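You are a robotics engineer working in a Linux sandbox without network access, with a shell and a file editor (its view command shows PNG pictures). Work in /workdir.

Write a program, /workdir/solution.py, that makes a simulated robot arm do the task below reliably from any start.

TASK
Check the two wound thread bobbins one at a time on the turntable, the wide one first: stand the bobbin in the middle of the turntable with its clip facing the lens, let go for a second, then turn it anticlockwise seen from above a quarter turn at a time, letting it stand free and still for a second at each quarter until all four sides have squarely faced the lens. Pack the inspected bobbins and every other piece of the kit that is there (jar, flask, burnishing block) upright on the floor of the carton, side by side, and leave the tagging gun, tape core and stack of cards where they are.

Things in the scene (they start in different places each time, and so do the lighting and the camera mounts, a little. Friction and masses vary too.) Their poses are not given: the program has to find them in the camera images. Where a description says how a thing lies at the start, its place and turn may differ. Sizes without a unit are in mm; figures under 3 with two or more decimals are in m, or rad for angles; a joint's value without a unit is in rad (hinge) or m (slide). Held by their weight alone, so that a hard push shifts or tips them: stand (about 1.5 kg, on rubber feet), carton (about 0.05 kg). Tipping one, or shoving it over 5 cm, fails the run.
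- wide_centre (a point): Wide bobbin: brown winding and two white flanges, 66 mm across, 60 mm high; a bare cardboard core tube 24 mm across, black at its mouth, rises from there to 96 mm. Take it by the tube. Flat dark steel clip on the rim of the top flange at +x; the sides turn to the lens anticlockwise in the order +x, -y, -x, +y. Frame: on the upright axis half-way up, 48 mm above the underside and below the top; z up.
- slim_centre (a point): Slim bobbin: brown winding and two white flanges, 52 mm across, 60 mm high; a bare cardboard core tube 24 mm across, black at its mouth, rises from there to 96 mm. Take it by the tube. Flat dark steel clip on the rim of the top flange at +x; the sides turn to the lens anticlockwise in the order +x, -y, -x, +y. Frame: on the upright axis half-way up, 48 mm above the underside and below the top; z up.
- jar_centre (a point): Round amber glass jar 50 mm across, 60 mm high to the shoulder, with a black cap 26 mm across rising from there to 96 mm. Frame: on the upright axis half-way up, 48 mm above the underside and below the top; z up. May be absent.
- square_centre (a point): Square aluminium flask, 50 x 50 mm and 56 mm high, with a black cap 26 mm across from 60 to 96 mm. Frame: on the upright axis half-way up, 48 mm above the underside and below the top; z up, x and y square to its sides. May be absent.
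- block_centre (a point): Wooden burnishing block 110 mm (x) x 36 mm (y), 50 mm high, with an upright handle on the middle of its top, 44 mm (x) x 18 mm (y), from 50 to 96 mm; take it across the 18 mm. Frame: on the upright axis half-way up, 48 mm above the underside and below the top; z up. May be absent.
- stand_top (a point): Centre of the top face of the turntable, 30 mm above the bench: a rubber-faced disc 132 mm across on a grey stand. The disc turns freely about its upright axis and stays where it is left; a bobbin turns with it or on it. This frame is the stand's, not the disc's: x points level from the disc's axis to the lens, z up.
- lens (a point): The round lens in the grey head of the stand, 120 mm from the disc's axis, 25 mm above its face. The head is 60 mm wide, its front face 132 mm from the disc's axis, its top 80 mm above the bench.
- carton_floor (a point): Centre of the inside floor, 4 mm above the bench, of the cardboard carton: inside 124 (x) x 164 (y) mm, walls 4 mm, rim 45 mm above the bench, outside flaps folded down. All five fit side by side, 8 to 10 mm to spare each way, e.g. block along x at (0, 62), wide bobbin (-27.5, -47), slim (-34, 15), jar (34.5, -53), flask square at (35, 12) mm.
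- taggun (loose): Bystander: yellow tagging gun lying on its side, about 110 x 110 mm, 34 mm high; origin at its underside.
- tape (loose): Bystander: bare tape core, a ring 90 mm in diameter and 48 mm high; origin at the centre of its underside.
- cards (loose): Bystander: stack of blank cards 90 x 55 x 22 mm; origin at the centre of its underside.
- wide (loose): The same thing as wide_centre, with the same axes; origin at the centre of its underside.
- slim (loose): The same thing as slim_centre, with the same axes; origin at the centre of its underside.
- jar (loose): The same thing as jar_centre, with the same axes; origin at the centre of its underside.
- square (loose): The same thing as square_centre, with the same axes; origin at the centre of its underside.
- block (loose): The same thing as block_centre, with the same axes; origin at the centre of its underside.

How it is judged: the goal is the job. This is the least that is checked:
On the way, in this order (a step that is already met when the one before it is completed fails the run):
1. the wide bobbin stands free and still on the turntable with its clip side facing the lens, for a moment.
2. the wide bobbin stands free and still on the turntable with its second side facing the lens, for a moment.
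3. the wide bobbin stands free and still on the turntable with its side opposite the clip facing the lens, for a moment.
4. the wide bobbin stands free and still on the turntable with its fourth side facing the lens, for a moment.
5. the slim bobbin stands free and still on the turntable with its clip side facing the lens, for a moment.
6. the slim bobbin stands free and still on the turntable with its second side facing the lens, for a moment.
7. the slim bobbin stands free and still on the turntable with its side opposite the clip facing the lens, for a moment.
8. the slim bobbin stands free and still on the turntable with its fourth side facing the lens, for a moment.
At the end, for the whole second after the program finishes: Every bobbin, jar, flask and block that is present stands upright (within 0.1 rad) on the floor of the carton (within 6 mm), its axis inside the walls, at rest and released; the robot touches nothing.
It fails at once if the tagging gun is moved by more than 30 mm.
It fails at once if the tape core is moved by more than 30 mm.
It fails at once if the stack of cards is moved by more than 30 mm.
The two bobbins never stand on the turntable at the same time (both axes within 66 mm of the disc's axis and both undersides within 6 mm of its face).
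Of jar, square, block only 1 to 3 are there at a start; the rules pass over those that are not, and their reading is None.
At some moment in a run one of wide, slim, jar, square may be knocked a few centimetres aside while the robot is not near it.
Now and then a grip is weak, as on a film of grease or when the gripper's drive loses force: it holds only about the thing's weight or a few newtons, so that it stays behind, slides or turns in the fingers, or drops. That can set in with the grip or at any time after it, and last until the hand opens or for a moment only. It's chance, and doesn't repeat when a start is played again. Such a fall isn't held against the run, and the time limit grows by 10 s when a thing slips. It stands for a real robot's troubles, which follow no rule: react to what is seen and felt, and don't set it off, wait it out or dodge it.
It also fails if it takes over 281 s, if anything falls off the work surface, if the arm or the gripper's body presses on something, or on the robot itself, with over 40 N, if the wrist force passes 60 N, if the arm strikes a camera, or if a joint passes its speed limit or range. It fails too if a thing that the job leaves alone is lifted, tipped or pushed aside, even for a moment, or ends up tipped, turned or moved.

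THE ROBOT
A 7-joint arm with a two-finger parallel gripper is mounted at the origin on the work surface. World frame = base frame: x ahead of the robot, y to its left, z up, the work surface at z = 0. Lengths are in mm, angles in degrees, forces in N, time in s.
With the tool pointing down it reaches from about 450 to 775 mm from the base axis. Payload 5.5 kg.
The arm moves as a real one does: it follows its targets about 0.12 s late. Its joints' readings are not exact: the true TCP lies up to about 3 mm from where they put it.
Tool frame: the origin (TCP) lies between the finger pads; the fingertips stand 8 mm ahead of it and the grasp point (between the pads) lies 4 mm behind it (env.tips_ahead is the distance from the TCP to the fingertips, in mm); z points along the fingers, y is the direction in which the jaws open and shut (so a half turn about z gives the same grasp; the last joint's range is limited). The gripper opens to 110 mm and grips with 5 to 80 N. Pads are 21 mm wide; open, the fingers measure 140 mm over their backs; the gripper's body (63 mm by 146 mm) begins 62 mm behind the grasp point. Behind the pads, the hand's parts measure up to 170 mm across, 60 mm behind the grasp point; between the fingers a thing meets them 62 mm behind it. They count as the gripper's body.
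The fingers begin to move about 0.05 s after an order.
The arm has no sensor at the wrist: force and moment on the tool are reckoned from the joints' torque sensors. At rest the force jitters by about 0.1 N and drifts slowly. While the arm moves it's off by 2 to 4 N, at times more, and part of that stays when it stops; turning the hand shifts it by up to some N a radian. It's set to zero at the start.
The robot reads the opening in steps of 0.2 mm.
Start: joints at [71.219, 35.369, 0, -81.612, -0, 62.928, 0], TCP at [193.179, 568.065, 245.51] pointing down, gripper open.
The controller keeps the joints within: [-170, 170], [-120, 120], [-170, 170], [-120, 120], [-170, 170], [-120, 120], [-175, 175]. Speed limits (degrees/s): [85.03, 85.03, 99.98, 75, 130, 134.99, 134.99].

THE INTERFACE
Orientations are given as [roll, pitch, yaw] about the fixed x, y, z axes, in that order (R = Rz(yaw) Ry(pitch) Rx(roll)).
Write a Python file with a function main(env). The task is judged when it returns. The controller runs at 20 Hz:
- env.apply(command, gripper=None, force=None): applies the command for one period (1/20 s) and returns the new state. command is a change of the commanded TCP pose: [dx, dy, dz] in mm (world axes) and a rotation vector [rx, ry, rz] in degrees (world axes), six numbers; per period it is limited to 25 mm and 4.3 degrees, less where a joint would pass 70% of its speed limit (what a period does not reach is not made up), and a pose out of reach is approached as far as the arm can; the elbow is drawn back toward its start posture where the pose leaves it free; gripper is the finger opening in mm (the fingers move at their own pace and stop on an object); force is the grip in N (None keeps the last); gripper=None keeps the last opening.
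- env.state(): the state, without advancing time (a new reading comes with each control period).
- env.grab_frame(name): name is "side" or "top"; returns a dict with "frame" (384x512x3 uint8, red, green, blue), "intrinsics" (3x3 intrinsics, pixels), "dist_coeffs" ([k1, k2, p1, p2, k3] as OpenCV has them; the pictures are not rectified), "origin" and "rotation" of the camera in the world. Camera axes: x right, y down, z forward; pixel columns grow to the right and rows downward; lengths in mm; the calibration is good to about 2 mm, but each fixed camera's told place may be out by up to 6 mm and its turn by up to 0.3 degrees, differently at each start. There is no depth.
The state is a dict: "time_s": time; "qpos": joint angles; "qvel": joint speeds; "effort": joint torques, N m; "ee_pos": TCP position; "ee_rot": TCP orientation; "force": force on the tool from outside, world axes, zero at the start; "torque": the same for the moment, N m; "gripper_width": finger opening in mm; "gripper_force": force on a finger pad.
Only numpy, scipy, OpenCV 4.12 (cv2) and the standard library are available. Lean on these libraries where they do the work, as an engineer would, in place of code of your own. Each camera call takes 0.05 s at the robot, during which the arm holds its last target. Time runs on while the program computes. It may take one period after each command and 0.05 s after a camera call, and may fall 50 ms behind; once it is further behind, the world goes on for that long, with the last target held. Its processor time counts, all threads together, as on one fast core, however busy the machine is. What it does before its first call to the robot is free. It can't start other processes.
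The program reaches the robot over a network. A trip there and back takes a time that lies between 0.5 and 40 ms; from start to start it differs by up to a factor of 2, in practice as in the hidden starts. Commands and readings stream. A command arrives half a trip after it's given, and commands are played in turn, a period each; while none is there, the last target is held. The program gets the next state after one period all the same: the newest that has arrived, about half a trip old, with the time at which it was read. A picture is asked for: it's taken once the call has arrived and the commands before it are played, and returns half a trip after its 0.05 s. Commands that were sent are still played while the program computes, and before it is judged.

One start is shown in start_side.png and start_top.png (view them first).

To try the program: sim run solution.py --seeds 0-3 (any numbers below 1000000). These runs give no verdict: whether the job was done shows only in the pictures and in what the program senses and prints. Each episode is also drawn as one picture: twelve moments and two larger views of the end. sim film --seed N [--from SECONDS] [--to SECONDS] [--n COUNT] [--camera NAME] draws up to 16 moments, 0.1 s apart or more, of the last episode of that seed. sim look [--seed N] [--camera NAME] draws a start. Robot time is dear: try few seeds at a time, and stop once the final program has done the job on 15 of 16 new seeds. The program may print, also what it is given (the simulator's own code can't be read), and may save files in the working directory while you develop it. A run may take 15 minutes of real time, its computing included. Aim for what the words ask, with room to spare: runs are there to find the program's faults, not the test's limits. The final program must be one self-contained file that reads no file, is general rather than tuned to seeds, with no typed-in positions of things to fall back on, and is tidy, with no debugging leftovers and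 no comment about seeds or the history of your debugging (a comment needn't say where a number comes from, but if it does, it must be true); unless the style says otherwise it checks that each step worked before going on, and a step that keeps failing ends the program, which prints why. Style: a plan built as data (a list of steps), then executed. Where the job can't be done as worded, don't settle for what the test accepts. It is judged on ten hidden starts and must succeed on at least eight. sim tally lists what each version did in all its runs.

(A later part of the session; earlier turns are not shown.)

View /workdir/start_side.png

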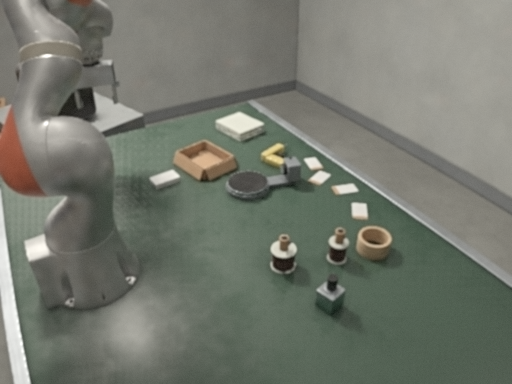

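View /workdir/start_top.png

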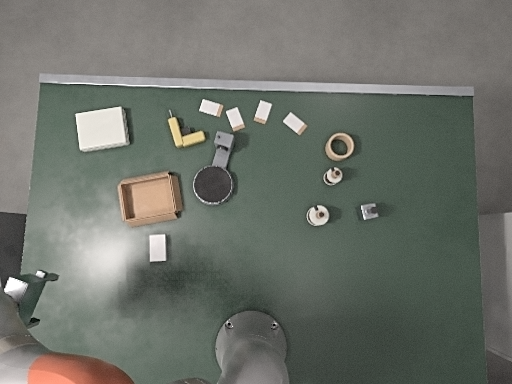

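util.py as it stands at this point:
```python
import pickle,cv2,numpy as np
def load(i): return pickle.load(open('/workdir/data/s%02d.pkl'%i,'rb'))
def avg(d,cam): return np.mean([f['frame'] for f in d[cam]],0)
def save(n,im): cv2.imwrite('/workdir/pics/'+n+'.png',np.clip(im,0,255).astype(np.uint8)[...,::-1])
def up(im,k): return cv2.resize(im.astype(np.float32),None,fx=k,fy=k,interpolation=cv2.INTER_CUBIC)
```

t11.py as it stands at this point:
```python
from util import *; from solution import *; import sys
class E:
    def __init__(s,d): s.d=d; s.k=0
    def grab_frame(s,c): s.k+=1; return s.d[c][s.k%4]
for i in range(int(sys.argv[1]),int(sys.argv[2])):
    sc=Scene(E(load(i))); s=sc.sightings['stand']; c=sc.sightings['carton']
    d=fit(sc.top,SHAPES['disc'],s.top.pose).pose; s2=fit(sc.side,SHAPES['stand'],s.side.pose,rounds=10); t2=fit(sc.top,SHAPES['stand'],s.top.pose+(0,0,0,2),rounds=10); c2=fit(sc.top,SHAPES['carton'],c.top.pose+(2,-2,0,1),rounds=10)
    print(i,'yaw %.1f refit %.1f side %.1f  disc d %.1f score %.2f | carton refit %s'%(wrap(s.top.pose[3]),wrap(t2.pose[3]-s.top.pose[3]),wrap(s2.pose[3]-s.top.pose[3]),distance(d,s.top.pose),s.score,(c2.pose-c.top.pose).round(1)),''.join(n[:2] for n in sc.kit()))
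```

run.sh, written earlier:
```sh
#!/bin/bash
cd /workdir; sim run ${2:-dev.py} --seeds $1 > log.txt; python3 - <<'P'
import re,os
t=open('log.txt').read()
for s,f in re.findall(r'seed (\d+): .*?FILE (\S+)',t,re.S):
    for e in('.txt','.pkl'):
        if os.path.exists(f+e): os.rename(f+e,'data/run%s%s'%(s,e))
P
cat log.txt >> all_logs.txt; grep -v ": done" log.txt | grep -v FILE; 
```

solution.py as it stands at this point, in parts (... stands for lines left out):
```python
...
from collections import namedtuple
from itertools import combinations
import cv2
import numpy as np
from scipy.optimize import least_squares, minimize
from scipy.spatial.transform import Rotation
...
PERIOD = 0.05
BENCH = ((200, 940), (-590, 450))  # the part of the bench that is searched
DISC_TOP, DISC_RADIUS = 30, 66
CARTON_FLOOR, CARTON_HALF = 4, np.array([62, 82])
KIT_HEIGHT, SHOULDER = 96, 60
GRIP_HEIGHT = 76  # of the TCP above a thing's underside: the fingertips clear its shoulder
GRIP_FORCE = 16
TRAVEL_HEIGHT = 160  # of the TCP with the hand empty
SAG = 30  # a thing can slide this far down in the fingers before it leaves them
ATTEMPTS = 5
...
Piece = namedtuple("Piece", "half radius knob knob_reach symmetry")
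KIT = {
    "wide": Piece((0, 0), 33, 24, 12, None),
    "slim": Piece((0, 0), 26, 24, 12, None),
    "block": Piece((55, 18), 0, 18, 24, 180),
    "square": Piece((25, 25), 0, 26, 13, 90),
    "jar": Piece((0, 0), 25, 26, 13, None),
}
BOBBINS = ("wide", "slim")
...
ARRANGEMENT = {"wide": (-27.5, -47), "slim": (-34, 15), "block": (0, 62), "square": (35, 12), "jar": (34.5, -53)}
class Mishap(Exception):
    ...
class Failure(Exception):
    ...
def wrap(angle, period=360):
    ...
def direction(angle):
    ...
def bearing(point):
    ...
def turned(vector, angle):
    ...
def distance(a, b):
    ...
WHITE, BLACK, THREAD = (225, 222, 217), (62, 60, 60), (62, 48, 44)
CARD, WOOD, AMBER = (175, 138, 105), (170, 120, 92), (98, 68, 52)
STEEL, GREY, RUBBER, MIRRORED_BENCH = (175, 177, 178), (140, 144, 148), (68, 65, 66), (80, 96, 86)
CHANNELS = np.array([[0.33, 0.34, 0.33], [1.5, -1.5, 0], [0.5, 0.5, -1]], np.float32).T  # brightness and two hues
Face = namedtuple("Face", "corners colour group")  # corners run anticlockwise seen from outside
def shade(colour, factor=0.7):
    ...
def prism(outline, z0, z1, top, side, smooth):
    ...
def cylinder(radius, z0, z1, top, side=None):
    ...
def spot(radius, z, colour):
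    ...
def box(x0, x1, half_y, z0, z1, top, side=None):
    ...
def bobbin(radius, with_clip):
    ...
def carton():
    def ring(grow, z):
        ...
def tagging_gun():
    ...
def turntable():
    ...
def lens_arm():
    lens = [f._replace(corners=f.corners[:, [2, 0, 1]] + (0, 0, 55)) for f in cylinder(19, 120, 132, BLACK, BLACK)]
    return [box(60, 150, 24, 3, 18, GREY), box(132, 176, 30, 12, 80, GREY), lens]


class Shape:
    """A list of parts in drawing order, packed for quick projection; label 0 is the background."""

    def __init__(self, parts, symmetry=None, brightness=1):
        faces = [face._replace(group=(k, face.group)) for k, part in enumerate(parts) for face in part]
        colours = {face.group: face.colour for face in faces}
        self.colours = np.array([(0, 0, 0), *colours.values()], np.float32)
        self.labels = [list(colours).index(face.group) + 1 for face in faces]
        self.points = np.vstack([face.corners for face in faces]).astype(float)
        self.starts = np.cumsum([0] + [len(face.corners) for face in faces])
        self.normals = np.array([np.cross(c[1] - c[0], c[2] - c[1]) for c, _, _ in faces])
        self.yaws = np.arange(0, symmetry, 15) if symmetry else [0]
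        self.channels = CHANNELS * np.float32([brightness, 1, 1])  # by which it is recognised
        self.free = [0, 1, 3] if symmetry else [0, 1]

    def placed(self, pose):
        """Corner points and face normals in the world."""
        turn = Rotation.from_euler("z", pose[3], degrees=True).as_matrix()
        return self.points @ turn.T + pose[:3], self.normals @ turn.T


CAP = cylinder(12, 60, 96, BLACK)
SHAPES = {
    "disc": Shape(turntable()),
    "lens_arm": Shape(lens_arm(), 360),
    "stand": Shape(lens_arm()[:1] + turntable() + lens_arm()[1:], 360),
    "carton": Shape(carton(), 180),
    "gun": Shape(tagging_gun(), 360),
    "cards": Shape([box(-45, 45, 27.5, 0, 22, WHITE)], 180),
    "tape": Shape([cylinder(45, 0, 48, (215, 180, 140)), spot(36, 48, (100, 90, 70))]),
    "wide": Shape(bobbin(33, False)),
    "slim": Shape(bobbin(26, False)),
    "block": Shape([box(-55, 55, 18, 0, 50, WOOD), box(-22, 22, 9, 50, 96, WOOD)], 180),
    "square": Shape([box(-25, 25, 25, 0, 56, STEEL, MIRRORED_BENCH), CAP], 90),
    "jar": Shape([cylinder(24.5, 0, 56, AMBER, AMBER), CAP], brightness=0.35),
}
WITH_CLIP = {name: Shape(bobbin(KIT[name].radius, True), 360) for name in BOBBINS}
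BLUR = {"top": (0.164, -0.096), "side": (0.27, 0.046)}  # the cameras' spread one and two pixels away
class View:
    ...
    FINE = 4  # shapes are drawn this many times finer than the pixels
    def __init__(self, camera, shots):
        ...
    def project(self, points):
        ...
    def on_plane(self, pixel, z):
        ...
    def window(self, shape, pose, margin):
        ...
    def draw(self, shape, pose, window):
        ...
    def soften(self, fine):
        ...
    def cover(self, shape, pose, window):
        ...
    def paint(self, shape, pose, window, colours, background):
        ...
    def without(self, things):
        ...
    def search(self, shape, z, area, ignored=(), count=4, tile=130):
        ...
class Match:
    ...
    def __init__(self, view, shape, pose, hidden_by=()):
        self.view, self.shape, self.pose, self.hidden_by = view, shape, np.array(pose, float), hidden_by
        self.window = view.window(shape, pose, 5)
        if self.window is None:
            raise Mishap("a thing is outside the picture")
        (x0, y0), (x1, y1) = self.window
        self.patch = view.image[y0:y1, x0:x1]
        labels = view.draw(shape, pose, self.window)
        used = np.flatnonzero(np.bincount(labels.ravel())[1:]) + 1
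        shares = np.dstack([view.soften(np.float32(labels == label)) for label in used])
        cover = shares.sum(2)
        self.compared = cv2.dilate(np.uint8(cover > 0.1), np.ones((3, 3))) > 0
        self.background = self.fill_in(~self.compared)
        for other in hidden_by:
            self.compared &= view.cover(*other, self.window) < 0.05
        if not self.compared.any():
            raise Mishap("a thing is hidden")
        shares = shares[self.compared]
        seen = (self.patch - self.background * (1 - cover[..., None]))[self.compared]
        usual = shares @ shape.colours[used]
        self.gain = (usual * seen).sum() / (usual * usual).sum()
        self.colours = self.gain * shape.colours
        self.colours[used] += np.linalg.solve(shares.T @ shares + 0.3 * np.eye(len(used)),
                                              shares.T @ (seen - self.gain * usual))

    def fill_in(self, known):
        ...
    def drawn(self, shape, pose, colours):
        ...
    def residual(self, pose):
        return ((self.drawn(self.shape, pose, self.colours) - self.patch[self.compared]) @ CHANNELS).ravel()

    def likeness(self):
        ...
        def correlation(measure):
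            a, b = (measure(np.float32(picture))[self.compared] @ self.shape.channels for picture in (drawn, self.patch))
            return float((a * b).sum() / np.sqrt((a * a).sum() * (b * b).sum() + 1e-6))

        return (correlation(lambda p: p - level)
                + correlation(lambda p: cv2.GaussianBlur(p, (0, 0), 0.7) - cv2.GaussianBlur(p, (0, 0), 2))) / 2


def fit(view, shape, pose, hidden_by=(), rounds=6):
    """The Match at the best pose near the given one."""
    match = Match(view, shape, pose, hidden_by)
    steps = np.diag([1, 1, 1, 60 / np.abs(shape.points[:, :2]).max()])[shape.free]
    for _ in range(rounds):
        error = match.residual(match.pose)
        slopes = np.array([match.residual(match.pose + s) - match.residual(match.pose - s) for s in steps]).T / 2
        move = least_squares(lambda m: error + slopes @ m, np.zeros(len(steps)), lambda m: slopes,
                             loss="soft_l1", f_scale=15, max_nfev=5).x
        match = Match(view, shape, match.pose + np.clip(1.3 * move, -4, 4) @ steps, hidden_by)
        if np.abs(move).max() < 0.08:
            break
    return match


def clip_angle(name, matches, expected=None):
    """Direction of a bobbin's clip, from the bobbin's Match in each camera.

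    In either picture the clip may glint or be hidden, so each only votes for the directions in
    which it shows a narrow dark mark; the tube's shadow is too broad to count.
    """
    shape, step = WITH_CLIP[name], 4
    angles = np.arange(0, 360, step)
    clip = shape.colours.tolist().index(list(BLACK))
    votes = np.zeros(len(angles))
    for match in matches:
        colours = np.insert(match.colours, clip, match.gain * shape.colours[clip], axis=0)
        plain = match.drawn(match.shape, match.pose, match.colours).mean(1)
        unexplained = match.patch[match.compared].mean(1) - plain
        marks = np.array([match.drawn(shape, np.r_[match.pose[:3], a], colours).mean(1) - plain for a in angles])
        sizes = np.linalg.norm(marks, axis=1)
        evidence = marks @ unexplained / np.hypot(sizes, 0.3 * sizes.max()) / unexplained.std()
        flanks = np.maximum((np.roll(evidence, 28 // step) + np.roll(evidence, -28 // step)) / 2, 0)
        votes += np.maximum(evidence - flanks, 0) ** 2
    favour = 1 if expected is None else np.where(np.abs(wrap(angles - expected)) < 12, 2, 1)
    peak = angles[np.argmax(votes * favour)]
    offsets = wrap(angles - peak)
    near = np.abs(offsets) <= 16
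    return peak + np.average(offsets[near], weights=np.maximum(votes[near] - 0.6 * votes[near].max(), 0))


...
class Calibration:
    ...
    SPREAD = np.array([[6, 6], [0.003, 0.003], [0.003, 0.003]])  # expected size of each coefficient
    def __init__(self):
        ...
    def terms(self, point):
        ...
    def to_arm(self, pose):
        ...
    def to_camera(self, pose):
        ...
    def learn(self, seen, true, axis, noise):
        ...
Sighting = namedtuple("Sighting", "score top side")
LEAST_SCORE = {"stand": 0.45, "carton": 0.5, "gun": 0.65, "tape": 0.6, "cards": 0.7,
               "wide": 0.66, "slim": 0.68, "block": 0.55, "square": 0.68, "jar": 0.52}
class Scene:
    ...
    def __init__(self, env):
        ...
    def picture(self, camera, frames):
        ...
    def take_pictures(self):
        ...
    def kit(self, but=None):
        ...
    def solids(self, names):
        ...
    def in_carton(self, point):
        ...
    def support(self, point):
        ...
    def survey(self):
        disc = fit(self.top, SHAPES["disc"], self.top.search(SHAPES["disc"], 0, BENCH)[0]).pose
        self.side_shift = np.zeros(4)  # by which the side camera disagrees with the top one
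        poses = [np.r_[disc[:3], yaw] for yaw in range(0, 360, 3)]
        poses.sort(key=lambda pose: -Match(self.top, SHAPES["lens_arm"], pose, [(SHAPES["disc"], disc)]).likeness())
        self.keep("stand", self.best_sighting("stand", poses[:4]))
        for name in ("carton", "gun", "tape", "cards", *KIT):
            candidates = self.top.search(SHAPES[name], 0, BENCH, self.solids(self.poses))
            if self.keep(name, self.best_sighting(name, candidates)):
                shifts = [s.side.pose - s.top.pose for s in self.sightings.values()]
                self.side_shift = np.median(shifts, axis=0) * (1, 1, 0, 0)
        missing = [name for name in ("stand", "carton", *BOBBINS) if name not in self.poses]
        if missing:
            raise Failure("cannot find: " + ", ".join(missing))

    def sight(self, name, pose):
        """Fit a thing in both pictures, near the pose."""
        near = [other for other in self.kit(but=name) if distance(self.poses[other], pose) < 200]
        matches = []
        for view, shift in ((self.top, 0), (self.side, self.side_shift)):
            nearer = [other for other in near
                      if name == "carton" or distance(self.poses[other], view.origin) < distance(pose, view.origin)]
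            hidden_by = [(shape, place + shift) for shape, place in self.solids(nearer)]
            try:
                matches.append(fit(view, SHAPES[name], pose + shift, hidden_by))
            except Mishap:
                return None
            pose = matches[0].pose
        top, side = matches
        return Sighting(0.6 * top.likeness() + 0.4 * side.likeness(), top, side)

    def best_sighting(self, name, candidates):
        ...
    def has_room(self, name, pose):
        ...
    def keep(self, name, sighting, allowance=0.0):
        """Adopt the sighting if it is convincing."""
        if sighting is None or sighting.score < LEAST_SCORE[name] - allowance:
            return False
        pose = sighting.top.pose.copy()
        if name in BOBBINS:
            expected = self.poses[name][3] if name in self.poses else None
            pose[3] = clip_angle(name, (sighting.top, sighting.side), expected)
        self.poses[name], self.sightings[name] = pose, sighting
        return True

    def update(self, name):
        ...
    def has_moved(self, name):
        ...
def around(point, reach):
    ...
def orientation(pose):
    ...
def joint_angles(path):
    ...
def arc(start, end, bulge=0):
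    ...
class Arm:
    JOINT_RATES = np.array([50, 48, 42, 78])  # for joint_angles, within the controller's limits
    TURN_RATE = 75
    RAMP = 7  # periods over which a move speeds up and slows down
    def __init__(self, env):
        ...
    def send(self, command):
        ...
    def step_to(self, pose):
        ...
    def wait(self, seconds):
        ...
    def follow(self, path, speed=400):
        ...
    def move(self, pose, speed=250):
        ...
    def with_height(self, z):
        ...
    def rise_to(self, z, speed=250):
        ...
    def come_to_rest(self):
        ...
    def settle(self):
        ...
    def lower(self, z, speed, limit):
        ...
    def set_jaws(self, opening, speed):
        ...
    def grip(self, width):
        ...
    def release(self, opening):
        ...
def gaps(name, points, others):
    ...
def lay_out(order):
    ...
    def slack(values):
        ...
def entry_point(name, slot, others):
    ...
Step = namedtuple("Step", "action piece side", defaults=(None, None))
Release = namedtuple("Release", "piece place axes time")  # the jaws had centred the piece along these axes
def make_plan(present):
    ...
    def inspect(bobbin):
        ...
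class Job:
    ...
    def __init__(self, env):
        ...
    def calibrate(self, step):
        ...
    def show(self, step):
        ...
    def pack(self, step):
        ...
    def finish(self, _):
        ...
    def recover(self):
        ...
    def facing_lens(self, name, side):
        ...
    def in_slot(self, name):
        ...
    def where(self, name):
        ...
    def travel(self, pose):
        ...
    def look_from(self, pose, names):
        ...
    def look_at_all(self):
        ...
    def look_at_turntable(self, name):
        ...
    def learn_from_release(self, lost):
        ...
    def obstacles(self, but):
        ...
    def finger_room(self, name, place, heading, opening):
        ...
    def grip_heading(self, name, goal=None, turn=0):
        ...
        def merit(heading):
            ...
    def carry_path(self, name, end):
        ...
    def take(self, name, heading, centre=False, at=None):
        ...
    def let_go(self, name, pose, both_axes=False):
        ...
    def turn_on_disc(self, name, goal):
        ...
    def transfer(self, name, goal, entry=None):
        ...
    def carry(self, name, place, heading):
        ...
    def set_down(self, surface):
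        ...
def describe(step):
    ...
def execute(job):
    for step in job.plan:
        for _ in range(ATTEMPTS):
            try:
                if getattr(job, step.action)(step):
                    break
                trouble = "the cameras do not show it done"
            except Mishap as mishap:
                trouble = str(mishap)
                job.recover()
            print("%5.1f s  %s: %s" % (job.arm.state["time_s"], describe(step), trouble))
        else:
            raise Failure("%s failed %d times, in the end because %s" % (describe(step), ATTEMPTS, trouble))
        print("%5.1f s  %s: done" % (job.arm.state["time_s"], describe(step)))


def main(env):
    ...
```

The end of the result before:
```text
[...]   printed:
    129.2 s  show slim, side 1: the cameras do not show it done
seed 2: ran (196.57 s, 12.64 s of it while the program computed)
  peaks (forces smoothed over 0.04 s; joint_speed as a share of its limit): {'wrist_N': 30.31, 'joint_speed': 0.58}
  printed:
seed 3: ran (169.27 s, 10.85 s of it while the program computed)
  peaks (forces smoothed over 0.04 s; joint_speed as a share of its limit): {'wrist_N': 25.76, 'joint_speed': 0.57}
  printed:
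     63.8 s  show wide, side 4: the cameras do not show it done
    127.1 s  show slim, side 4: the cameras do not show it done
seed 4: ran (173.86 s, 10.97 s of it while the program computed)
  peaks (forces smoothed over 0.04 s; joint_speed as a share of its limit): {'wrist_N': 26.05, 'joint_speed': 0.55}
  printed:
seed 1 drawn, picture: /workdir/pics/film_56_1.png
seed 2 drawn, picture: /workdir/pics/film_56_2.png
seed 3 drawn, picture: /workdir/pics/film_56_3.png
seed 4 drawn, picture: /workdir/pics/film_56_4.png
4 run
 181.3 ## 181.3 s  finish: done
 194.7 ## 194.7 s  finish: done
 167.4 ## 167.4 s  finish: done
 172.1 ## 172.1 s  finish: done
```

```bash
cd /workdir; grep -A3 -B7 "cameras do not" data/run1.txt data/run3.txt | cut -c6-150; grep -h "see stand" data/run[13].txt
cat > t12.py <<'E'
from util import *; from solution import *; import sys, solution
np.set_printoptions(precision=2,suppress=True,linewidth=200)
fin={}
for k in (0,12,24,36): fin.update(pickle.load(open('c%d.pkl'%k,'rb'))[1])
def parts(m):
    drawn=m.view.paint(m.shape,m.pose,m.window,m.gain*m.shape.colours,m.background); lv=m.background[m.compared].mean(0)
    def c(f):
        a,b=(f(np.float32(p))[m.compared]@CHANNELS for p in (drawn,m.patch)); return (a*b).sum()/np.sqrt((a*a).sum()*(b*b).sum())
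    e0=(((m.patch-m.background)[m.compared]@CHANNELS)**2).mean(); e1=(((m.patch-drawn)[m.compared]@CHANNELS)**2).mean()
    return c(lambda p:p-lv),c(lambda p: cv2.GaussianBlur(p,(0,0),.7)-cv2.GaussianBlur(p,(0,0),2)),(e0-e1)/(e0+100)
Y=np.arange(0,360,4); M=[]
for i in range(48):
    d=load(i); V=[View(c,d[c][:2]) for c in('top','side')]; p=fin[i]['stand']
    ps=[p,fit(V[1],SHAPES['disc'],p,rounds=6).pose]
    F=np.array([np.concatenate([parts(Match(v,SHAPES['lens_arm'],np.r_[q[:3],y],[(SHAPES['disc'],q)])) for v,q in zip(V,ps)]) for y in Y])
    F=np.c_[F,F[:,0]+F[:,3],F[:,2]+F[:,5],F[:,0]+F[:,2]]
    ok=np.abs(wrap(Y-p[3]))<5; far=np.abs(wrap(Y-p[3]))>14
    M.append(F[ok].max(0)-F[far].max(0))
M=np.array(M); print('min',M.min(0),M.argmin(0)); print('10%',np.percentile(M,10,axis=0))
E
cat > t13.py <<'E'
from util import *; from solution import *; import sys, solution
np.set_printoptions(precision=1,suppress=True,linewidth=200)
fin={}
for k in (0,12,24,36): fin.update(pickle.load(open('c%d.pkl'%k,'rb'))[1])
b=float(sys.argv[1]); solution.CHANNELS=CHANNELS*np.float32([b,1,1]); out=[]
rng=np.random.default_rng(0); sp=[]
for i in range(48):
    d=load(i); v=View('top',d['top'][:2]); p=fin[i]['carton']
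    P=np.array([fit(v,SHAPES['carton'],p+np.array(e),rounds=16).pose for e in ((3,3,0,4),(-3,-3,0,-4),(3,-3,0,-4),(-3,3,0,4))])
    sp.append(np.ptp(P,axis=0)[[0,1,3]]); out.append(P)
sp=np.array(sp); print(b,'median',np.median(sp,0),'bad',[(i,sp[i]) for i in range(48) if sp[i].max()>1.2])
pickle.dump(out,open('cart%s.pkl'%b,'wb'))
E
export OMP_NUM_THREADS=1 OPENBLAS_NUM_THREADS=1; python3 t12.py & python3 t13.py 1 & python3 t13.py 0.3 & python3 t13.py 0.0 & wait
```

```text
run1.txt- 116.3 ## 116.3 s  pack block: done
run1.txt- 121.5 lower [76. 60.  8.] False [ 452.8 -265.5   76.    21.8    0. ]
run1.txt- 122.3 grip True 23.473999999999997 15.999321341514587
run1.txt- 126.3 lower [109.  32.   5.] False [594.1 -19.9 109.  -43.9   0. ]
run1.txt- 126.8 lower [103.   8.   3.] True [594.1 -19.9 106.8 -43.9   0. ]
run1.txt- 129.2 see slim True [586.7 -10.5  30.   26. ] 0.91 0.87 
run1.txt- 129.2 learn [0.7 0.7] raw -1.7 res 0.3 [  6.4 -10.6  -0.1  -0.2   1.    5.2]
run1.txt: 129.2 ## 129.2 s  show slim, side 1: the cameras do not show it done
run1.txt- 132.3 lower [106.  60.   8.] False [594.3 -19.7 106.   -4.5   0. ]
run1.txt- 133.1 grip True 23.473999999999997 15.999987423419952
run1.txt- 134.5 lower [106.1   7.    3. ] False [594.3 -19.7 106.1   0.7   0. ]

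run3.txt-  54.9 learn [-0.6  0.8] raw 2.7 res -0.1 [ 0.1  3.8 -0.1 -0.1  1.2  0.9]
run3.txt-  54.9 ##  54.9 s  show wide, side 3: done
run3.txt-  57.8 lower [106.  60.   8.] False [428.9 -34.  106.  -50.6   0. ]
run3.txt-  58.6 grip True 23.473999999999997 15.99977821111679
run3.txt-  61.2 lower [106.1   7.    3. ] True [428.9 -34.  106.5  41.5   0. ]
run3.txt-  63.8 see wide True [428.2 -37.3  30.  270.8] 0.91 0.84 
run3.txt-  63.8 learn [-0.7  0.7] raw 2.1 res -0.4 [ 0.1  3.8 -0.1 -0.1  1.4  0.6]
run3.txt:  63.8 ##  63.8 s  show wide, side 4: the cameras do not show it done
run3.txt-  66.8 lower [106.  60.   8.] False [429.  -34.2 106.   -7.3   0. ]
run3.txt-  67.6 grip True 23.473999999999997 16.003788113594055
run3.txt-  69.0 lower [106.1   7.    3. ] False [429.  -34.2 106.1  -1.8   0. ]

run3.txt- 118.2 learn [-0.6  0.8] raw 2.6 res 0.2 [ 0.2  3.6 -0.2  0.1  1.2  0.3]
run3.txt- 118.2 ## 118.2 s  show slim, side 3: done
run3.txt- 121.0 lower [106.  60.   8.] False [429.  -34.4 106.  -50.2   0. ]
run3.txt- 121.8 grip True 23.473999999999997 16.0029199719429
run3.txt- 124.4 lower [106.1   7.    3. ] False [429.  -34.4 106.1  41.1   0. ]
run3.txt- 127.1 see slim True [429.  -37.8  30.  267.9] 0.90 0.81 
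run3.txt- 127.1 learn [-0.7  0.8] raw 2.6 res 0.2 [ 0.2  3.7 -0.2  0.1  1.2  0.3]
run3.txt: 127.1 ## 127.1 s  show slim, side 4: the cameras do not show it done
run3.txt- 130.0 lower [106.  60.   8.] False [429.  -34.4 106.   -8.7   0. ]
run3.txt- 130.8 grip True 23.473999999999997 16.000180542469025
run3.txt- 132.3 lower [106.1   7.    3. ] False [429.  -34.4 106.1  -0.4   0. ]
   0.0 see stand True [587.6 -10.6   0.   31.1] 0.80 0.73 
   0.0 see stand True [428.3 -38.2   0.    6.2] 0.87 0.69 
1.0 median [0.1 0.1 0. ] bad [(24, array([0.4, 2. , 0.2])), (29, array([1.3, 0.3, 1.1])), (32, array([0.4, 5.6, 0.2])), (40, array([0.9, 1.8, 0.6])), (44, array([4.4, 5.2, 0.3]))]
min [ 0.11 -0.06 -0.   -0.16 -0.15 -0.23  0.11  0.16  0.11] [14  1 41  5 39 29 47 47 41]
10% [ 0.14  0.06  0.25 -0.03 -0.06 -0.14  0.21  0.38  0.39]
0.3 median [0.4 0.2 0.2] bad [(17, array([1.3, 0.1, 1. ])), (18, array([0.7, 1.2, 0.8])), (29, array([1.4, 0.2, 1.2])), (32, array([0.2, 1.4, 0.5])), (33, array([1.7, 0.1, 0.3])), (38, array([1.7, 1. , 1.2])), (44, array([0.9, 1.4, 0.4]))]
0.0 median [1.  0.6 0.7] bad [(1, array([3.1, 1.6, 1.4])), (4, array([1.4, 0.5, 1.3])), (15, array([1.2, 0.6, 0.7])), (17, array([2.8, 1.4, 2.3])), (19, array([1.4, 2.2, 1.9])), (23, array([1.4, 0.4, 1.1])), (29, array([2.3, 0.9, 2.1])), (31, array([1. , 0.6, 1.6])), (33, array([1.7, 2.8, 1.4])), (35, array([0.8, 0.7, 1.5])), (38, array([1.9, 1.2, 1.4])), (41, array([1.2, 1.6, 1.6])), (45, array([1.2, 1.9, 2.9]))]
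```

```bash
cd /workdir; grep -E "see (wide|slim).* 30\. " data/run[1234].txt | awk '{print $1,$2,$4,$6,$7,$8,$9,$10}' | column -c 200
cat > t14.py <<'E'
from util import *; from solution import *
np.set_printoptions(precision=1,suppress=True,linewidth=200)
A,B,C=[np.array(pickle.load(open('cart%s.pkl'%b,'rb'))) for b in (1.0,0.3,0.0)]
a,b,c=[np.median(x,1)[:,[0,1,3]] for x in(A,B,C)]
print('1 vs .3',(a-b).mean(0),(a-b).std(0),np.abs(a-b).max(0),np.abs(a-b).argmax(0)); print('1 vs 0',(a-c).mean(0),(a-c).std(0))
t=[]
for i in (32,44,24,40,29):
    v=View('top',load(i)['top'][:2]); 
    print(i,b[i],[(p[[0,1,3]],round(Match(v,SHAPES['carton'],p).likeness(),3),round(float(np.abs(Match(v,SHAPES['carton'],p).residual(p)).mean()),2)) for p in A[i]])
    m=Match(v,SHAPES['carton'],np.median(B[i],0)); im=v.paint(m.shape,m.pose,m.window,m.colours,m.background)
    t.append(np.vstack([cv2.resize(np.float32(x),(380,330),interpolation=cv2.INTER_CUBIC) for x in(m.patch,im)]))
save('z',np.hstack(t))
E
python3 t14.py
```

View /workdir/pics/z.png

```text
1 vs .3 [-0.3 -0.6 -0. ] [0.7 1.  0.2] [4.5 4.9 0.4] [44 32 32]
1 vs 0 [-0.8 -1.1  0. ] [0.8 1.3 0.3]
32 [582.8 386.9   5.1] [(array([582.8, 384.7,   4.9]), 0.643, 6.7), (array([583.2, 379.2,   4.6]), 0.652, 6.14), (array([583.2, 379.2,   4.6]), 0.652, 6.14), (array([582.8, 384.8,   4.8]), 0.644, 6.7)]
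44 [517.6 382.8 175.5] [(array([516.7, 380.7, 175.4]), 0.582, 8.88), (array([512.3, 375.6, 175.2]), 0.49, 8.64), (array([512.8, 375.5, 175.4]), 0.499, 8.65), (array([513.3, 380.7, 175.4]), 0.524, 8.65)]
24 [527.4 256.8 168.2] [(array([527.4, 256.6, 168.1]), 0.712, 7.83), (array([527. , 254.5, 168.3]), 0.674, 7.73), (array([527.1, 254.7, 168.3]), 0.677, 7.73), (array([527.4, 256.4, 168.1]), 0.711, 7.79)]
40 [405.4 409.9  -4.6] [(array([405.6, 408.2,  -4.2]), 0.566, 6.74), (array([404.7, 407.1,  -4.6]), 0.553, 6.79), (array([405.4, 407.3,  -4.3]), 0.551, 6.74), (array([405.1, 408.9,  -4. ]), 0.588, 6.77)]
29 [352.2 377.5  -3. ] [(array([352.1, 377.5,  -3. ]), 0.613, 8.7), (array([351.1, 377.3,  -2.3]), 0.592, 8.61), (array([352.1, 377.5,  -3. ]), 0.609, 8.73), (array([350.8, 377.2,  -1.9]), 0.586, 8.6)]
bash: column: command not found
```

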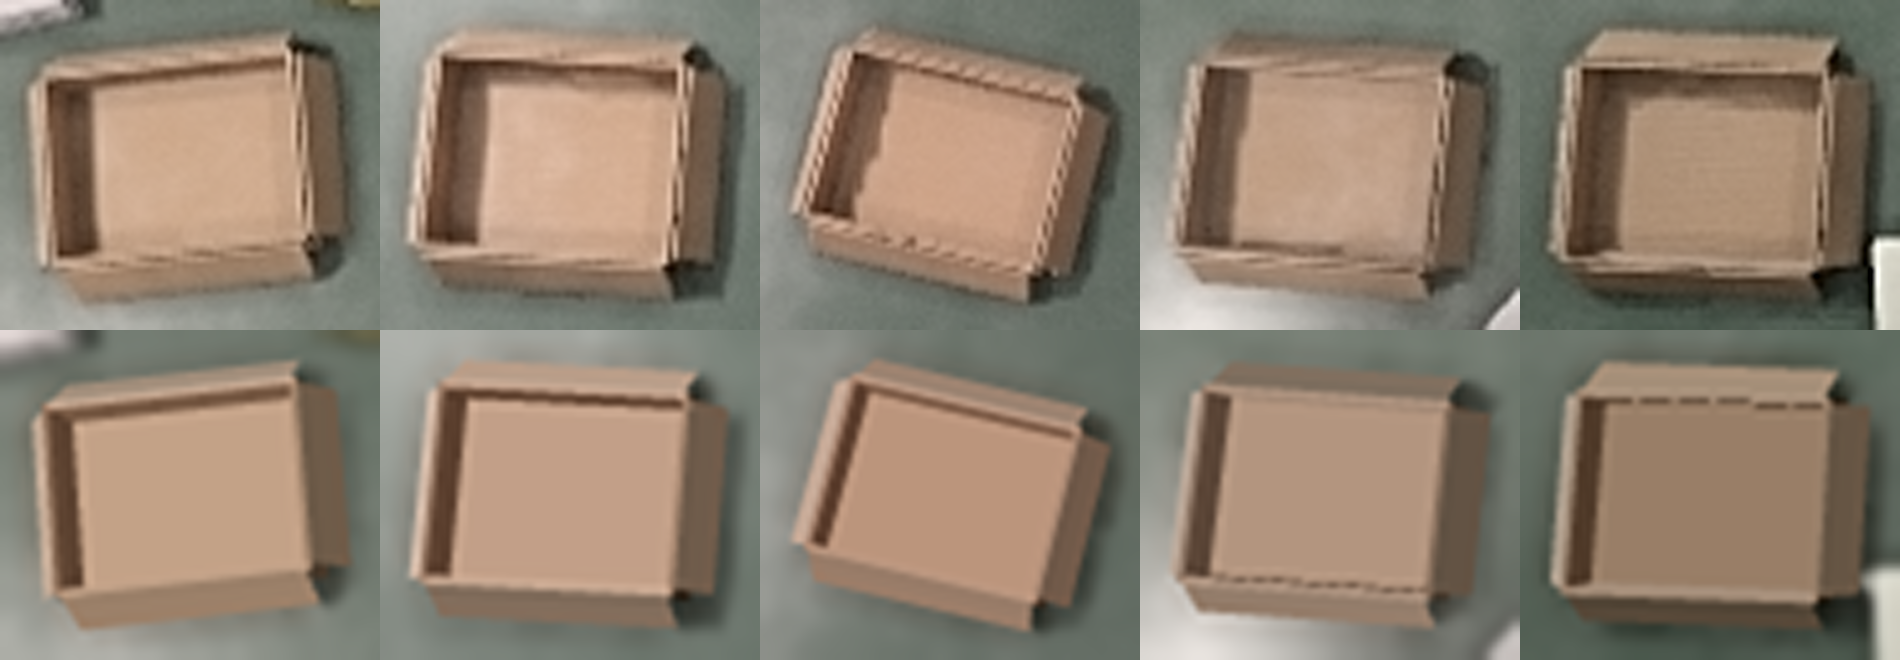

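```bash
cd /workdir; python3 - <<'E'
s=open('solution.py').read()
s=s.replace("def __init__(self, parts, symmetry=None, brightness=1):","def __init__(self, parts, symmetry=None, brightness=1, shadowed=False):")
s=s.replace('''        self.free = [0, 1, 3] if''','''        self.shadowed = shadowed  # the first part lies under shadows that would mislead a fit
        self.free = [0, 1, 3] if''')
s=s.replace('"carton": Shape(carton(), 180),','"carton": Shape(carton(), 180, brightness=0.6, shadowed=True),')
s=s.replace('''        for other in hidden_by:
''','''        if shape.shadowed:
            self.compared &= shares[..., 0] < 0.1
        for other in hidden_by:
''')
s=s.replace('''        return ((self.drawn(self.shape, pose, self.colours) - self.patch[self.compared]) @ CHANNELS).ravel()
''','''        return ((self.drawn(self.shape, pose, self.colours) - self.patch[self.compared]) @ self.shape.channels).ravel()

    def explained(self):
        """The share of the picture's departure from its background for which the shape accounts."""
        seen, usual = self.patch[self.compared], self.drawn(self.shape, self.pose, self.gain * self.shape.colours)
        before, after = ((((seen - guess) @ CHANNELS) ** 2).mean() for guess in (self.background[self.compared], usual))
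        return (before - after) / (before + 100)
''').replace("  # by which it is recognised","  # in which it is compared")
s=s.replace('''        poses = [np.r_[disc[:3], yaw] for yaw in range(0, 360, 3)]
        poses.sort(key=lambda pose: -Match(self.top, SHAPES["lens_arm"], pose, [(SHAPES["disc"], disc)]).likeness())
        self.keep("stand", self.best_sighting("stand", poses[:4]))
''','''        discs = (self.top, disc, 1), (self.side, fit(self.side, SHAPES["disc"], disc, rounds=6).pose, 0.7)
        yaw = max(range(0, 360, 4), key=lambda yaw: sum(
            weight * Match(view, SHAPES["lens_arm"], np.r_[pose[:3], yaw], [(SHAPES["disc"], pose)]).explained()
            for view, pose, weight in discs))
        self.keep("stand", self.sight("stand", np.r_[disc[:3], yaw]))
''')
s=s.replace("hidden_by=(), rounds=6):","hidden_by=(), rounds=8):")
s=s.replace('''pose + shift, hidden_by))''','''pose + shift, hidden_by, rounds=20 if name == "carton" else 8))''')
open('solution.py','w').write(s)
E
sed -i "s/solution.CHANNELS=CHANNELS\*np.float32(\[b,1,1\])/SHAPES['carton'].channels=CHANNELS*np.float32([b,1,1])/; s/rounds=16/rounds=20/" t13.py
export OMP_NUM_THREADS=1 OPENBLAS_NUM_THREADS=1; for b in 1 0.6 0.3 0; do python3 t13.py $b & done; wait; python3 t14.py | head -2
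for k in 0 12 24 36; do python3 t11.py $k $((k+12)) > o$k.txt & done; wait; cat o0.txt o12.txt o24.txt o36.txt; for i in 1 2 3 4; do grep -E "see (stand|(wide|slim).* 30\. )" data/run$i.txt | tr -d '[]' | awk '{printf "%s:%s,%s,%s  ", $3,$5,$6,$8}'; echo; done
```

```text
1.0 median [0.1 0.1 0. ] bad [(13, array([1.6, 3.8, 0.2]))]
0.6 median [0.2 0.1 0.1] bad [(13, array([1.5, 3. , 0.3]))]
0.3 median [0.3 0.2 0.2] bad [(17, array([1. , 1. , 1.3])), (18, array([0.7, 1.3, 0.9]))]
0.0 median [0.9 0.6 0.6] bad [(1, array([3. , 1.6, 1.5])), (9, array([1.2, 0.9, 0.8])), (17, array([2.7, 1.4, 2. ])), (18, array([1.1, 1.8, 0.8])), (19, array([1.1, 1.6, 2. ])), (21, array([1.3, 0.7, 0.9])), (29, array([1.1, 0.2, 1.5])), (31, array([0.9, 0.4, 1.3])), (33, array([2. , 3.2, 2.2])), (35, array([1.1, 0.8, 1.6])), (38, array([1.5, 1.5, 2.5])), (41, array([0.9, 1.7, 1.5])), (45, array([0.8, 2. , 2.8]))]
1 vs .3 [-0.3 -0.4 -0. ] [0.3 0.5 0.2] [1.7 3.3 0.4] [13 13 18]
1 vs 0 [-0.7 -0.8 -0. ] [0.4 0.6 0.4]
0 yaw -33.6 refit -0.0 side -0.0  disc d 0.1 score 0.78 | carton refit [0.3 0.  0.  0. ] wislblsqja
1 yaw 31.0 refit 0.1 side 0.7  disc d 0.2 score 0.78 | carton refit [ 0.1 -0.   0.  -0.1] wislblja
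2 yaw -28.0 refit -0.0 side -0.9  disc d 0.3 score 0.82 | carton refit [-0.  0.  0.  0.] wislblsqja
3 yaw 6.2 refit -0.0 side -1.3  disc d 0.3 score 0.79 | carton refit [-0.   0.1  0.  -0. ] wislsq
4 yaw -29.6 refit 0.0 side -1.5  disc d 0.4 score 0.83 | carton refit [ 0.2 -0.   0.   0. ] wislsqja
5 yaw -14.8 refit -0.0 side 1.6  disc d 0.1 score 0.79 | carton refit [-0.   0.   0.   0.1] wislsq
6 yaw -8.6 refit 0.0 side -1.1  disc d 0.1 score 0.75 | carton refit [ 0.1 -0.1  0.   0. ] wislblsqja
7 yaw -18.6 refit -0.0 side 1.1  disc d 0.3 score 0.75 | carton refit [ 0. -0.  0. -0.] wislblsqja
8 yaw 19.9 refit 0.0 side -1.5  disc d 0.1 score 0.82 | carton refit [ 0.4 -0.   0.  -0.1] wislja
9 yaw 19.0 refit 0.0 side 0.4  disc d 0.4 score 0.78 | carton refit [-0. -0.  0. -0.] wislsq
10 yaw -24.4 refit 0.0 side 0.2  disc d 0.4 score 0.74 | carton refit [ 0.1 -0.   0.  -0. ] wislblsq
11 yaw -32.7 refit 0.1 side -2.0  disc d 0.3 score 0.80 | carton refit [ 0.1 -0.1  0.  -0. ] wislblsqja
12 yaw -22.7 refit -0.0 side 1.3  disc d 0.5 score 0.81 | carton refit [-0.1  0.   0.   0. ] wislsqja
13 yaw -16.4 refit 0.0 side 0.1  disc d 0.1 score 0.81 | carton refit [ 0.2 -0.1  0.   0. ] wislblja
14 yaw 24.4 refit 0.3 side 1.3  disc d 0.2 score 0.70 | carton refit [ 0.  -0.1  0.  -0. ] wislja
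15 yaw -32.1 refit 0.3 side -0.3  disc d 0.8 score 0.73 | carton refit [-0.1 -0.   0.   0. ] wislsqja
16 yaw -10.8 refit -0.1 side 0.8  disc d 0.2 score 0.82 | carton refit [ 0.2  0.   0.  -0.1] wislblja
17 yaw -9.1 refit 0.0 side 0.8  disc d 0.0 score 0.80 | carton refit [0.3 0.2 0.  0.1] wislbl
18 yaw -29.5 refit -0.0 side 0.7  disc d 0.4 score 0.73 | carton refit [ 0.1 -0.2  0.   0.2] wislbl
19 yaw -30.8 refit 0.0 side -0.2  disc d 0.2 score 0.85 | carton refit [ 0.2  0.   0.  -0.1] wislblja
20 yaw 1.2 refit 0.0 side -0.0  disc d 0.1 score 0.83 | carton refit [ 0.2  0.   0.  -0. ] wislblsqja
21 yaw -28.3 refit 0.2 side 0.3  disc d 0.6 score 0.70 | carton refit [ 0.1 -0.   0.   0. ] wislsqja
22 yaw 10.4 refit -0.0 side 0.6  disc d 0.7 score 0.74 | carton refit [ 0. -0.  0. -0.] wislblsqja
23 yaw -27.5 refit -0.0 side -0.4  disc d 0.4 score 0.78 | carton refit [ 0.  -0.1  0.   0. ] wislblsqja
24 yaw 0.5 refit -0.0 side -0.6  disc d 0.3 score 0.80 | carton refit [0.4 0.  0.  0.1] wislblsqja
25 yaw -9.1 refit -0.0 side -1.1  disc d 0.3 score 0.74 | carton refit [-0.   0.1  0.  -0. ] wislsqja
26 yaw 14.4 refit 0.0 side -0.1  disc d 0.3 score 0.79 | carton refit [ 0.2  0.   0.  -0. ] wislsq
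27 yaw -12.1 refit -0.1 side -0.8  disc d 0.8 score 0.76 | carton refit [ 0.1 -0.2  0.  -0. ] wislblsqja
28 yaw -32.1 refit -0.0 side -1.6  disc d 0.5 score 0.77 | carton refit [0.1 0.  0.  0. ] wislblsqja
29 yaw -15.8 refit -0.0 side -1.7  disc d 0.3 score 0.78 | carton refit [ 0.1 -0.   0.   0. ] wislblsqja
30 yaw 6.2 refit -0.1 side 0.8  disc d 0.1 score 0.82 | carton refit [ 0. -0.  0. -0.] wislblsqja
31 yaw -1.7 refit 0.0 side -1.8  disc d 0.3 score 0.82 | carton refit [ 0.1  0.   0.  -0.1] wislblsqja
32 yaw -11.9 refit 0.0 side -0.6  disc d 0.2 score 0.82 | carton refit [0.1 0.  0.  0. ] wislja
33 yaw -17.1 refit -0.0 side 1.5  disc d 0.4 score 0.75 | carton refit [0.1 0.1 0.  0.1] wislblja
34 yaw 9.8 refit -0.1 side -0.4  disc d 0.1 score 0.82 | carton refit [ 0.1 -0.   0.  -0. ] wislblsq
35 yaw 30.9 refit -0.0 side -1.2  disc d 0.5 score 0.81 | carton refit [ 0.  -0.   0.   0.1] wislsq
36 yaw -6.8 refit 0.0 side -0.6  disc d 0.6 score 0.75 | carton refit [-0. -0.  0.  0.] wislblsqja
37 yaw 14.3 refit 0.0 side 1.8  disc d 0.0 score 0.82 | carton refit [ 0.3 -0.1  0.   0.1] wislja
38 yaw 8.7 refit -0.1 side 0.9  disc d 0.3 score 0.78 | carton refit [ 0. -0.  0.  0.] wislblsq
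39 yaw -13.8 refit 0.1 side -6.9  disc d 0.0 score 0.69 | carton refit [ 0. -0.  0. -0.] wislblsqja
40 yaw -30.5 refit 0.0 side 0.3  disc d 0.8 score 0.78 | carton refit [ 0.1 -0.   0.   0. ] wislblsqja
41 yaw 22.1 refit -0.1 side -0.5  disc d 0.3 score 0.79 | carton refit [-0. -0.  0.  0.] wislblsqja
42 yaw 13.2 refit -0.1 side -0.0  disc d 0.6 score 0.76 | carton refit [ 0. -0.  0.  0.] wislblsqja
43 yaw 23.9 refit 0.0 side -1.5  disc d 0.2 score 0.81 | carton refit [ 0.1 -0.1  0.  -0. ] wislsqja
44 yaw 32.4 refit 0.0 side -0.9  disc d 0.4 score 0.76 | carton refit [-0.   0.1  0.   0. ] wislblsqja
45 yaw 21.8 refit -0.0 side -1.1  disc d 0.0 score 0.77 | carton refit [ 0.  -0.1  0.  -0.1] wislbl
46 yaw 8.2 refit 0.0 side 0.1  disc d 0.6 score 0.74 | carton refit [ 0.1 -0.   0.  -0. ] wislsqja
47 yaw -27.2 refit 0.3 side -0.4  disc d 0.7 score 0.76 | carton refit [-0. -0.  0.  0.] wislsq
stand:587.6,-10.6,31.1  wide:587.5,-12.9,31.1  wide:588.8,-10.8,123.  wide:588.1,-9.8,207.7  wide:586.8,-10.5,300.2  slim:586.7,-10.5,26.  slim:586.6,-10.4,31.7  slim:587.4,-11.,122.4  slim:587.9,-10.5,212.  slim:587.5,-10.2,299.8  
stand:429.,80.7,332.  wide:428.3,80.8,332.4  wide:427.8,80.6,64.1  wide:428.9,79.4,152.3  wide:429.,80.9,243.6  slim:428.7,80.4,331.3  slim:429.,80.9,62.6  slim:428.9,81.,154.8  slim:428.5,80.8,241.7  
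stand:428.3,-38.2,6.2  wide:427.3,-38.3,5.  wide:428.5,-38.4,100.3  wide:429.2,-37.,184.2  wide:428.2,-37.3,270.8  wide:427.9,-37.7,279.2  slim:428.3,-37.2,8.  slim:427.7,-38.,98.2  slim:428.5,-38.4,184.9  slim:429.,-37.8,267.9  slim:429.,-37.7,279.7  
stand:543.2,18.8,330.3  wide:543.4,17.7,329.5  wide:543.3,17.7,59.5  wide:543.4,18.5,150.4  wide:543.3,19.,237.8  slim:543.4,20.,330.5  slim:542.3,18.6,57.7  slim:543.2,18.1,151.3  slim:543.7,18.9,241.7
```

```bash
cd /workdir; sed -i 's/brightness=0.6, shadowed/brightness=0.45, shadowed/' solution.py; cat > t15.py <<'E'
from util import *; from solution import *; import re,sys
np.set_printoptions(precision=1,suppress=True,linewidth=200)
errs=[]
for run in map(int,sys.argv[1:]):
    L,shots,hist=pickle.load(open('data/run%d.pkl'%run,'rb'))
    ev=[]
    for l in open('data/run%d.txt'%run):
        m=re.match(r' *([\d.]+) lower \[(.*?)\] \w+ \[(.*?)\]',l)
        if m: ev.append((float(m[1]),float(m[2].split()[1]),float(m[3].split()[3])))
    for name in BOBBINS:
        H=[h for h in hist if h[1]==name and h[2] and h[3][2]==30]; cum=0; rows=[]; tp=None
        for h in H:
            if tp is not None:
                e=[x for x in ev if tp<x[0]<h[0]]
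                if len(e)==2: cum+=e[1][2]-e[0][2]
                elif e: break
            tp=h[0]
            sh=[s for s in shots if abs(s[0]-h[0])<.01][:3]
            V=[View(c,[s[2] for s in sh if s[1]==c]) for c in('top','side')]
            ms=[fit(V[0],SHAPES[name],h[3]),fit(V[1],SHAPES[name],h[3],rounds=14)]
            a=clip_angle(name,ms,h[3][3])
            f=[fit(m.view,WITH_CLIP[name],np.r_[m.pose[:3],a]) for m in ms]
            # information about the angle in each picture
            w=[((g.residual(g.pose+(0,0,0,3))-g.residual(g.pose-(0,0,0,3)))**2).sum()/(g.residual(g.pose)**2).mean() for g in f]
            A=np.array([g.pose[3] for g in f])
            rows.append(np.array([a,*A,np.average(A,weights=w),np.average(A,weights=np.array(w)*[1,.4]),np.average(A,weights=np.array(w)**2)])-cum)
        r=wrap(np.array(rows)-rows[0][0]); r-=np.median(r[:,3:]); errs.append(r); print(run,name,r.T[[0,1,2,4]].tolist().__repr__()[:0],*r.T[[0,1,2,4]])
e=np.vstack(errs); print('rms',np.sqrt((e**2).mean(0)),'max',np.abs(e).max(0))
E
OMP_NUM_THREADS=1 python3 t15.py 1 2 3 4
```

```text
1 wide  [ 0.8  3.3 -1.2 -2.2] [ 1.8  2.1 -2.8 -1.6] [-11.3   1.7   0.8   1.5] [ 1.5  2.1 -2.6 -1.3]
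1 slim  [-1.8 -0.4 -0.3  1.8  0.3] [-1.6 -0.8 -0.1  0.3  0.9] [-11.5 -23.2   2.2   3.1   2.3] [-2.5 -1.5  0.   0.6  1.1]
2 wide  [-2.4 -0.3  0.1  1.2] [-2.5 -0.2  0.1 -1.6] [-5.5  6.2 13.4  2.2] [-2.7 -0.1  0.8 -0.4]
2 slim  [-2.7 -2.   0.9  0.4] [-3.5 -2.4  0.5 -1.1] [-6.4  9.8 15.9  2.2] [-3.9 -1.2  1.2 -0.2]
3 wide  [-1.3  2.2  0.9 -4.9 -1.5] [-0.9  0.9  1.  -2.2 -1.4] [ 10.    5.3  10.5 -14.2  -7.1] [ 0.   1.5  2.5 -4.8 -2.1]
3 slim  [-2.   0.5 -1.  -9.2 -5.1] [-0.9  0.2  1.4 -6.  -5.9] [  8.6   7.8   8.9 -27.9 -13.1] [  0.    0.5   2.7 -15.3  -7.2]
4 wide  [ 2.3  0.8  1.1 -1.6] [ 3.5 -0.5 -0.1 -1.7] [ 5.9 12.3  3.4  0.4] [ 3.7 -0.3  0.1 -1.4]
4 slim  [ 2.8 -0.   0.4  2. ] [ 6.8 -2.6 -1.2 -0.1] [  7.2 -24.5   6.7   3.9] [ 6.9 -5.4 -0.9  0.5]
rms [ 2.5  2.4 10.7  4.7  3.7  4.7] max [ 9.2  6.8 27.9 20.2 15.3 23. ]
```

```bash
cd /workdir; python3 - <<'E'
s=open('solution.py').read()
s=s.replace('''    for match in matches:
        colours = np.insert''','''    for match, weight in zip(matches, (1, 0.3)):
        colours = np.insert''').replace("votes += np.maximum(evidence - flanks, 0) ** 2","votes += weight * np.maximum(evidence - flanks, 0) ** 2")
s=s.replace("from the bobbin's Match in each camera.","from the bobbin's Match in the top and in the side picture.")
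s=s.replace('''            pose[3] = clip_angle(name, (sighting.top, sighting.side), expected)
''','''            pose[3] = clip_angle(name, (sighting.top, sighting.side), expected)
            if expected is not None and abs(wrap(expected - pose[3])) < 7:  # within the noise: average the two
                pose[3] += wrap(expected - pose[3]) / 2
''')
open('solution.py','w').write(s)
E
OMP_NUM_THREADS=1 python3 t15.py 1 2 3 4 | cut -c1-45; ./run.sh 5-12; grep -h "finish" data/run{5..12}.txt
```

```text
1 wide  [ 1.1  3.1 -1.9 -1.6] [ 1.9  2.5 -2.9
1 slim  [-1.1 -0.1 -0.1  1.5  1.3] [-1.5 -0.4
2 wide  [-2.1 -0.1  0.4  1. ] [-2.   0.1  0.5
2 slim  [-2.8 -2.4  0.3 -1.3] [-3.9 -2.1  0.4
3 wide  [-1.7  0.7  0.1 -3.9 -1.6] [-1.   0.6
3 slim  [-0.5  1.3  0.  -5.8 -4. ] [ 0.4  0.9
4 wide  [ 3.   1.4  0.9 -1.6] [ 4.  -0.1  0.9
4 slim  [ 3.1 -0.1 -0.1  1.2] [ 5.8 -3.  -1.3
rms [ 2.   2.4 10.7  4.3  3.4  4.3] max [ 5.8
seed 5: ran (177.58 s, 13.11 s of it while the program computed)
  peaks (forces smoothed over 0.04 s; joint_speed as a share of its limit): {'wrist_N': 25.1, 'joint_speed': 0.55}
  printed:
     33.0 s  show wide, side 1: it slipped out of the fingers
     43.8 s  show wide, side 1: it slipped out of the fingers
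seed 6: ran (218.54 s, 13.63 s of it while the program computed)
  peaks (forces smoothed over 0.04 s; joint_speed as a share of its limit): {'wrist_N': 31.68, 'joint_speed': 0.56}
  printed:
     23.2 s  calibrate wide: the cameras do not show it done
    106.5 s  pack wide: it slipped out of the fingers
seed 7: ran (198.33 s, 12.63 s of it while the program computed)
  peaks (forces smoothed over 0.04 s; joint_speed as a share of its limit): {'wrist_N': 24.81, 'joint_speed': 0.55}
  printed:
seed 8: ran (162.12 s, 12.47 s of it while the program computed)
  peaks (forces smoothed over 0.04 s; joint_speed as a share of its limit): {'wrist_N': 27.81, 'joint_speed': 0.55}
  printed:
     92.1 s  pack wide: it slipped out of the fingers
seed 9: ran (152.25 s, 12.53 s of it while the program computed)
  peaks (forces smoothed over 0.04 s; joint_speed as a share of its limit): {'wrist_N': 28.43, 'joint_speed': 0.56}
  printed:
seed 10: ran (188.12 s, 12.73 s of it while the program computed)
  peaks (forces smoothed over 0.04 s; joint_speed as a share of its limit): {'wrist_N': 28.08, 'joint_speed': 0.55}
  printed:
     52.5 s  show wide, side 3: the cameras do not show it done
    112.8 s  show slim, side 1: it slipped out of the fingers
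seed 11: ran (144.29 s, 14.35 s of it while the program computed)
  peaks (forces smoothed over 0.04 s; joint_speed as a share of its limit): {'wrist_N': 27.94, 'joint_speed': 0.57}
  printed:
     32.3 s  pack jar: it is no longer where it was seen
     75.2 s  show wide, side 2: the cameras do not show it done
    108.9 s  pack wide: it slipped out of the fingers
    Stopped: not to be seen standing upright: block
seed 12: ran (205.82 s, 13.58 s of it while the program computed)
  peaks (forces smoothed over 0.04 s; joint_speed as a share of its limit): {'wrist_N': 25.12, 'joint_speed': 0.56}
  printed:
     38.3 s  pack jar: it slipped out of the fingers
     53.3 s  pack jar: it slipped out of the fingers
seed 5 drawn, picture: /workdir/pics/film_64_5.png
seed 6 drawn, picture: /workdir/pics/film_64_6.png
seed 7 drawn, picture: /workdir/pics/film_64_7.png
seed 8 drawn, picture: /workdir/pics/film_64_8.png
seed 9 drawn, picture: /workdir/pics/film_64_9.png
seed 10 drawn, picture: /workdir/pics/film_64_10.png
seed 11 drawn, picture: /workdir/pics/film_64_11.png
seed 12 drawn, picture: /workdir/pics/film_64_12.png
8 run
 175.8 ## 175.8 s  finish: done
 216.7 ## 216.7 s  finish: done
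 196.4 ## 196.4 s  finish: done
 160.4 ## 160.4 s  finish: done
 150.4 ## 150.4 s  finish: done
 186.3 ## 186.3 s  finish: done
 204.0 ## 204.0 s  finish: done
```

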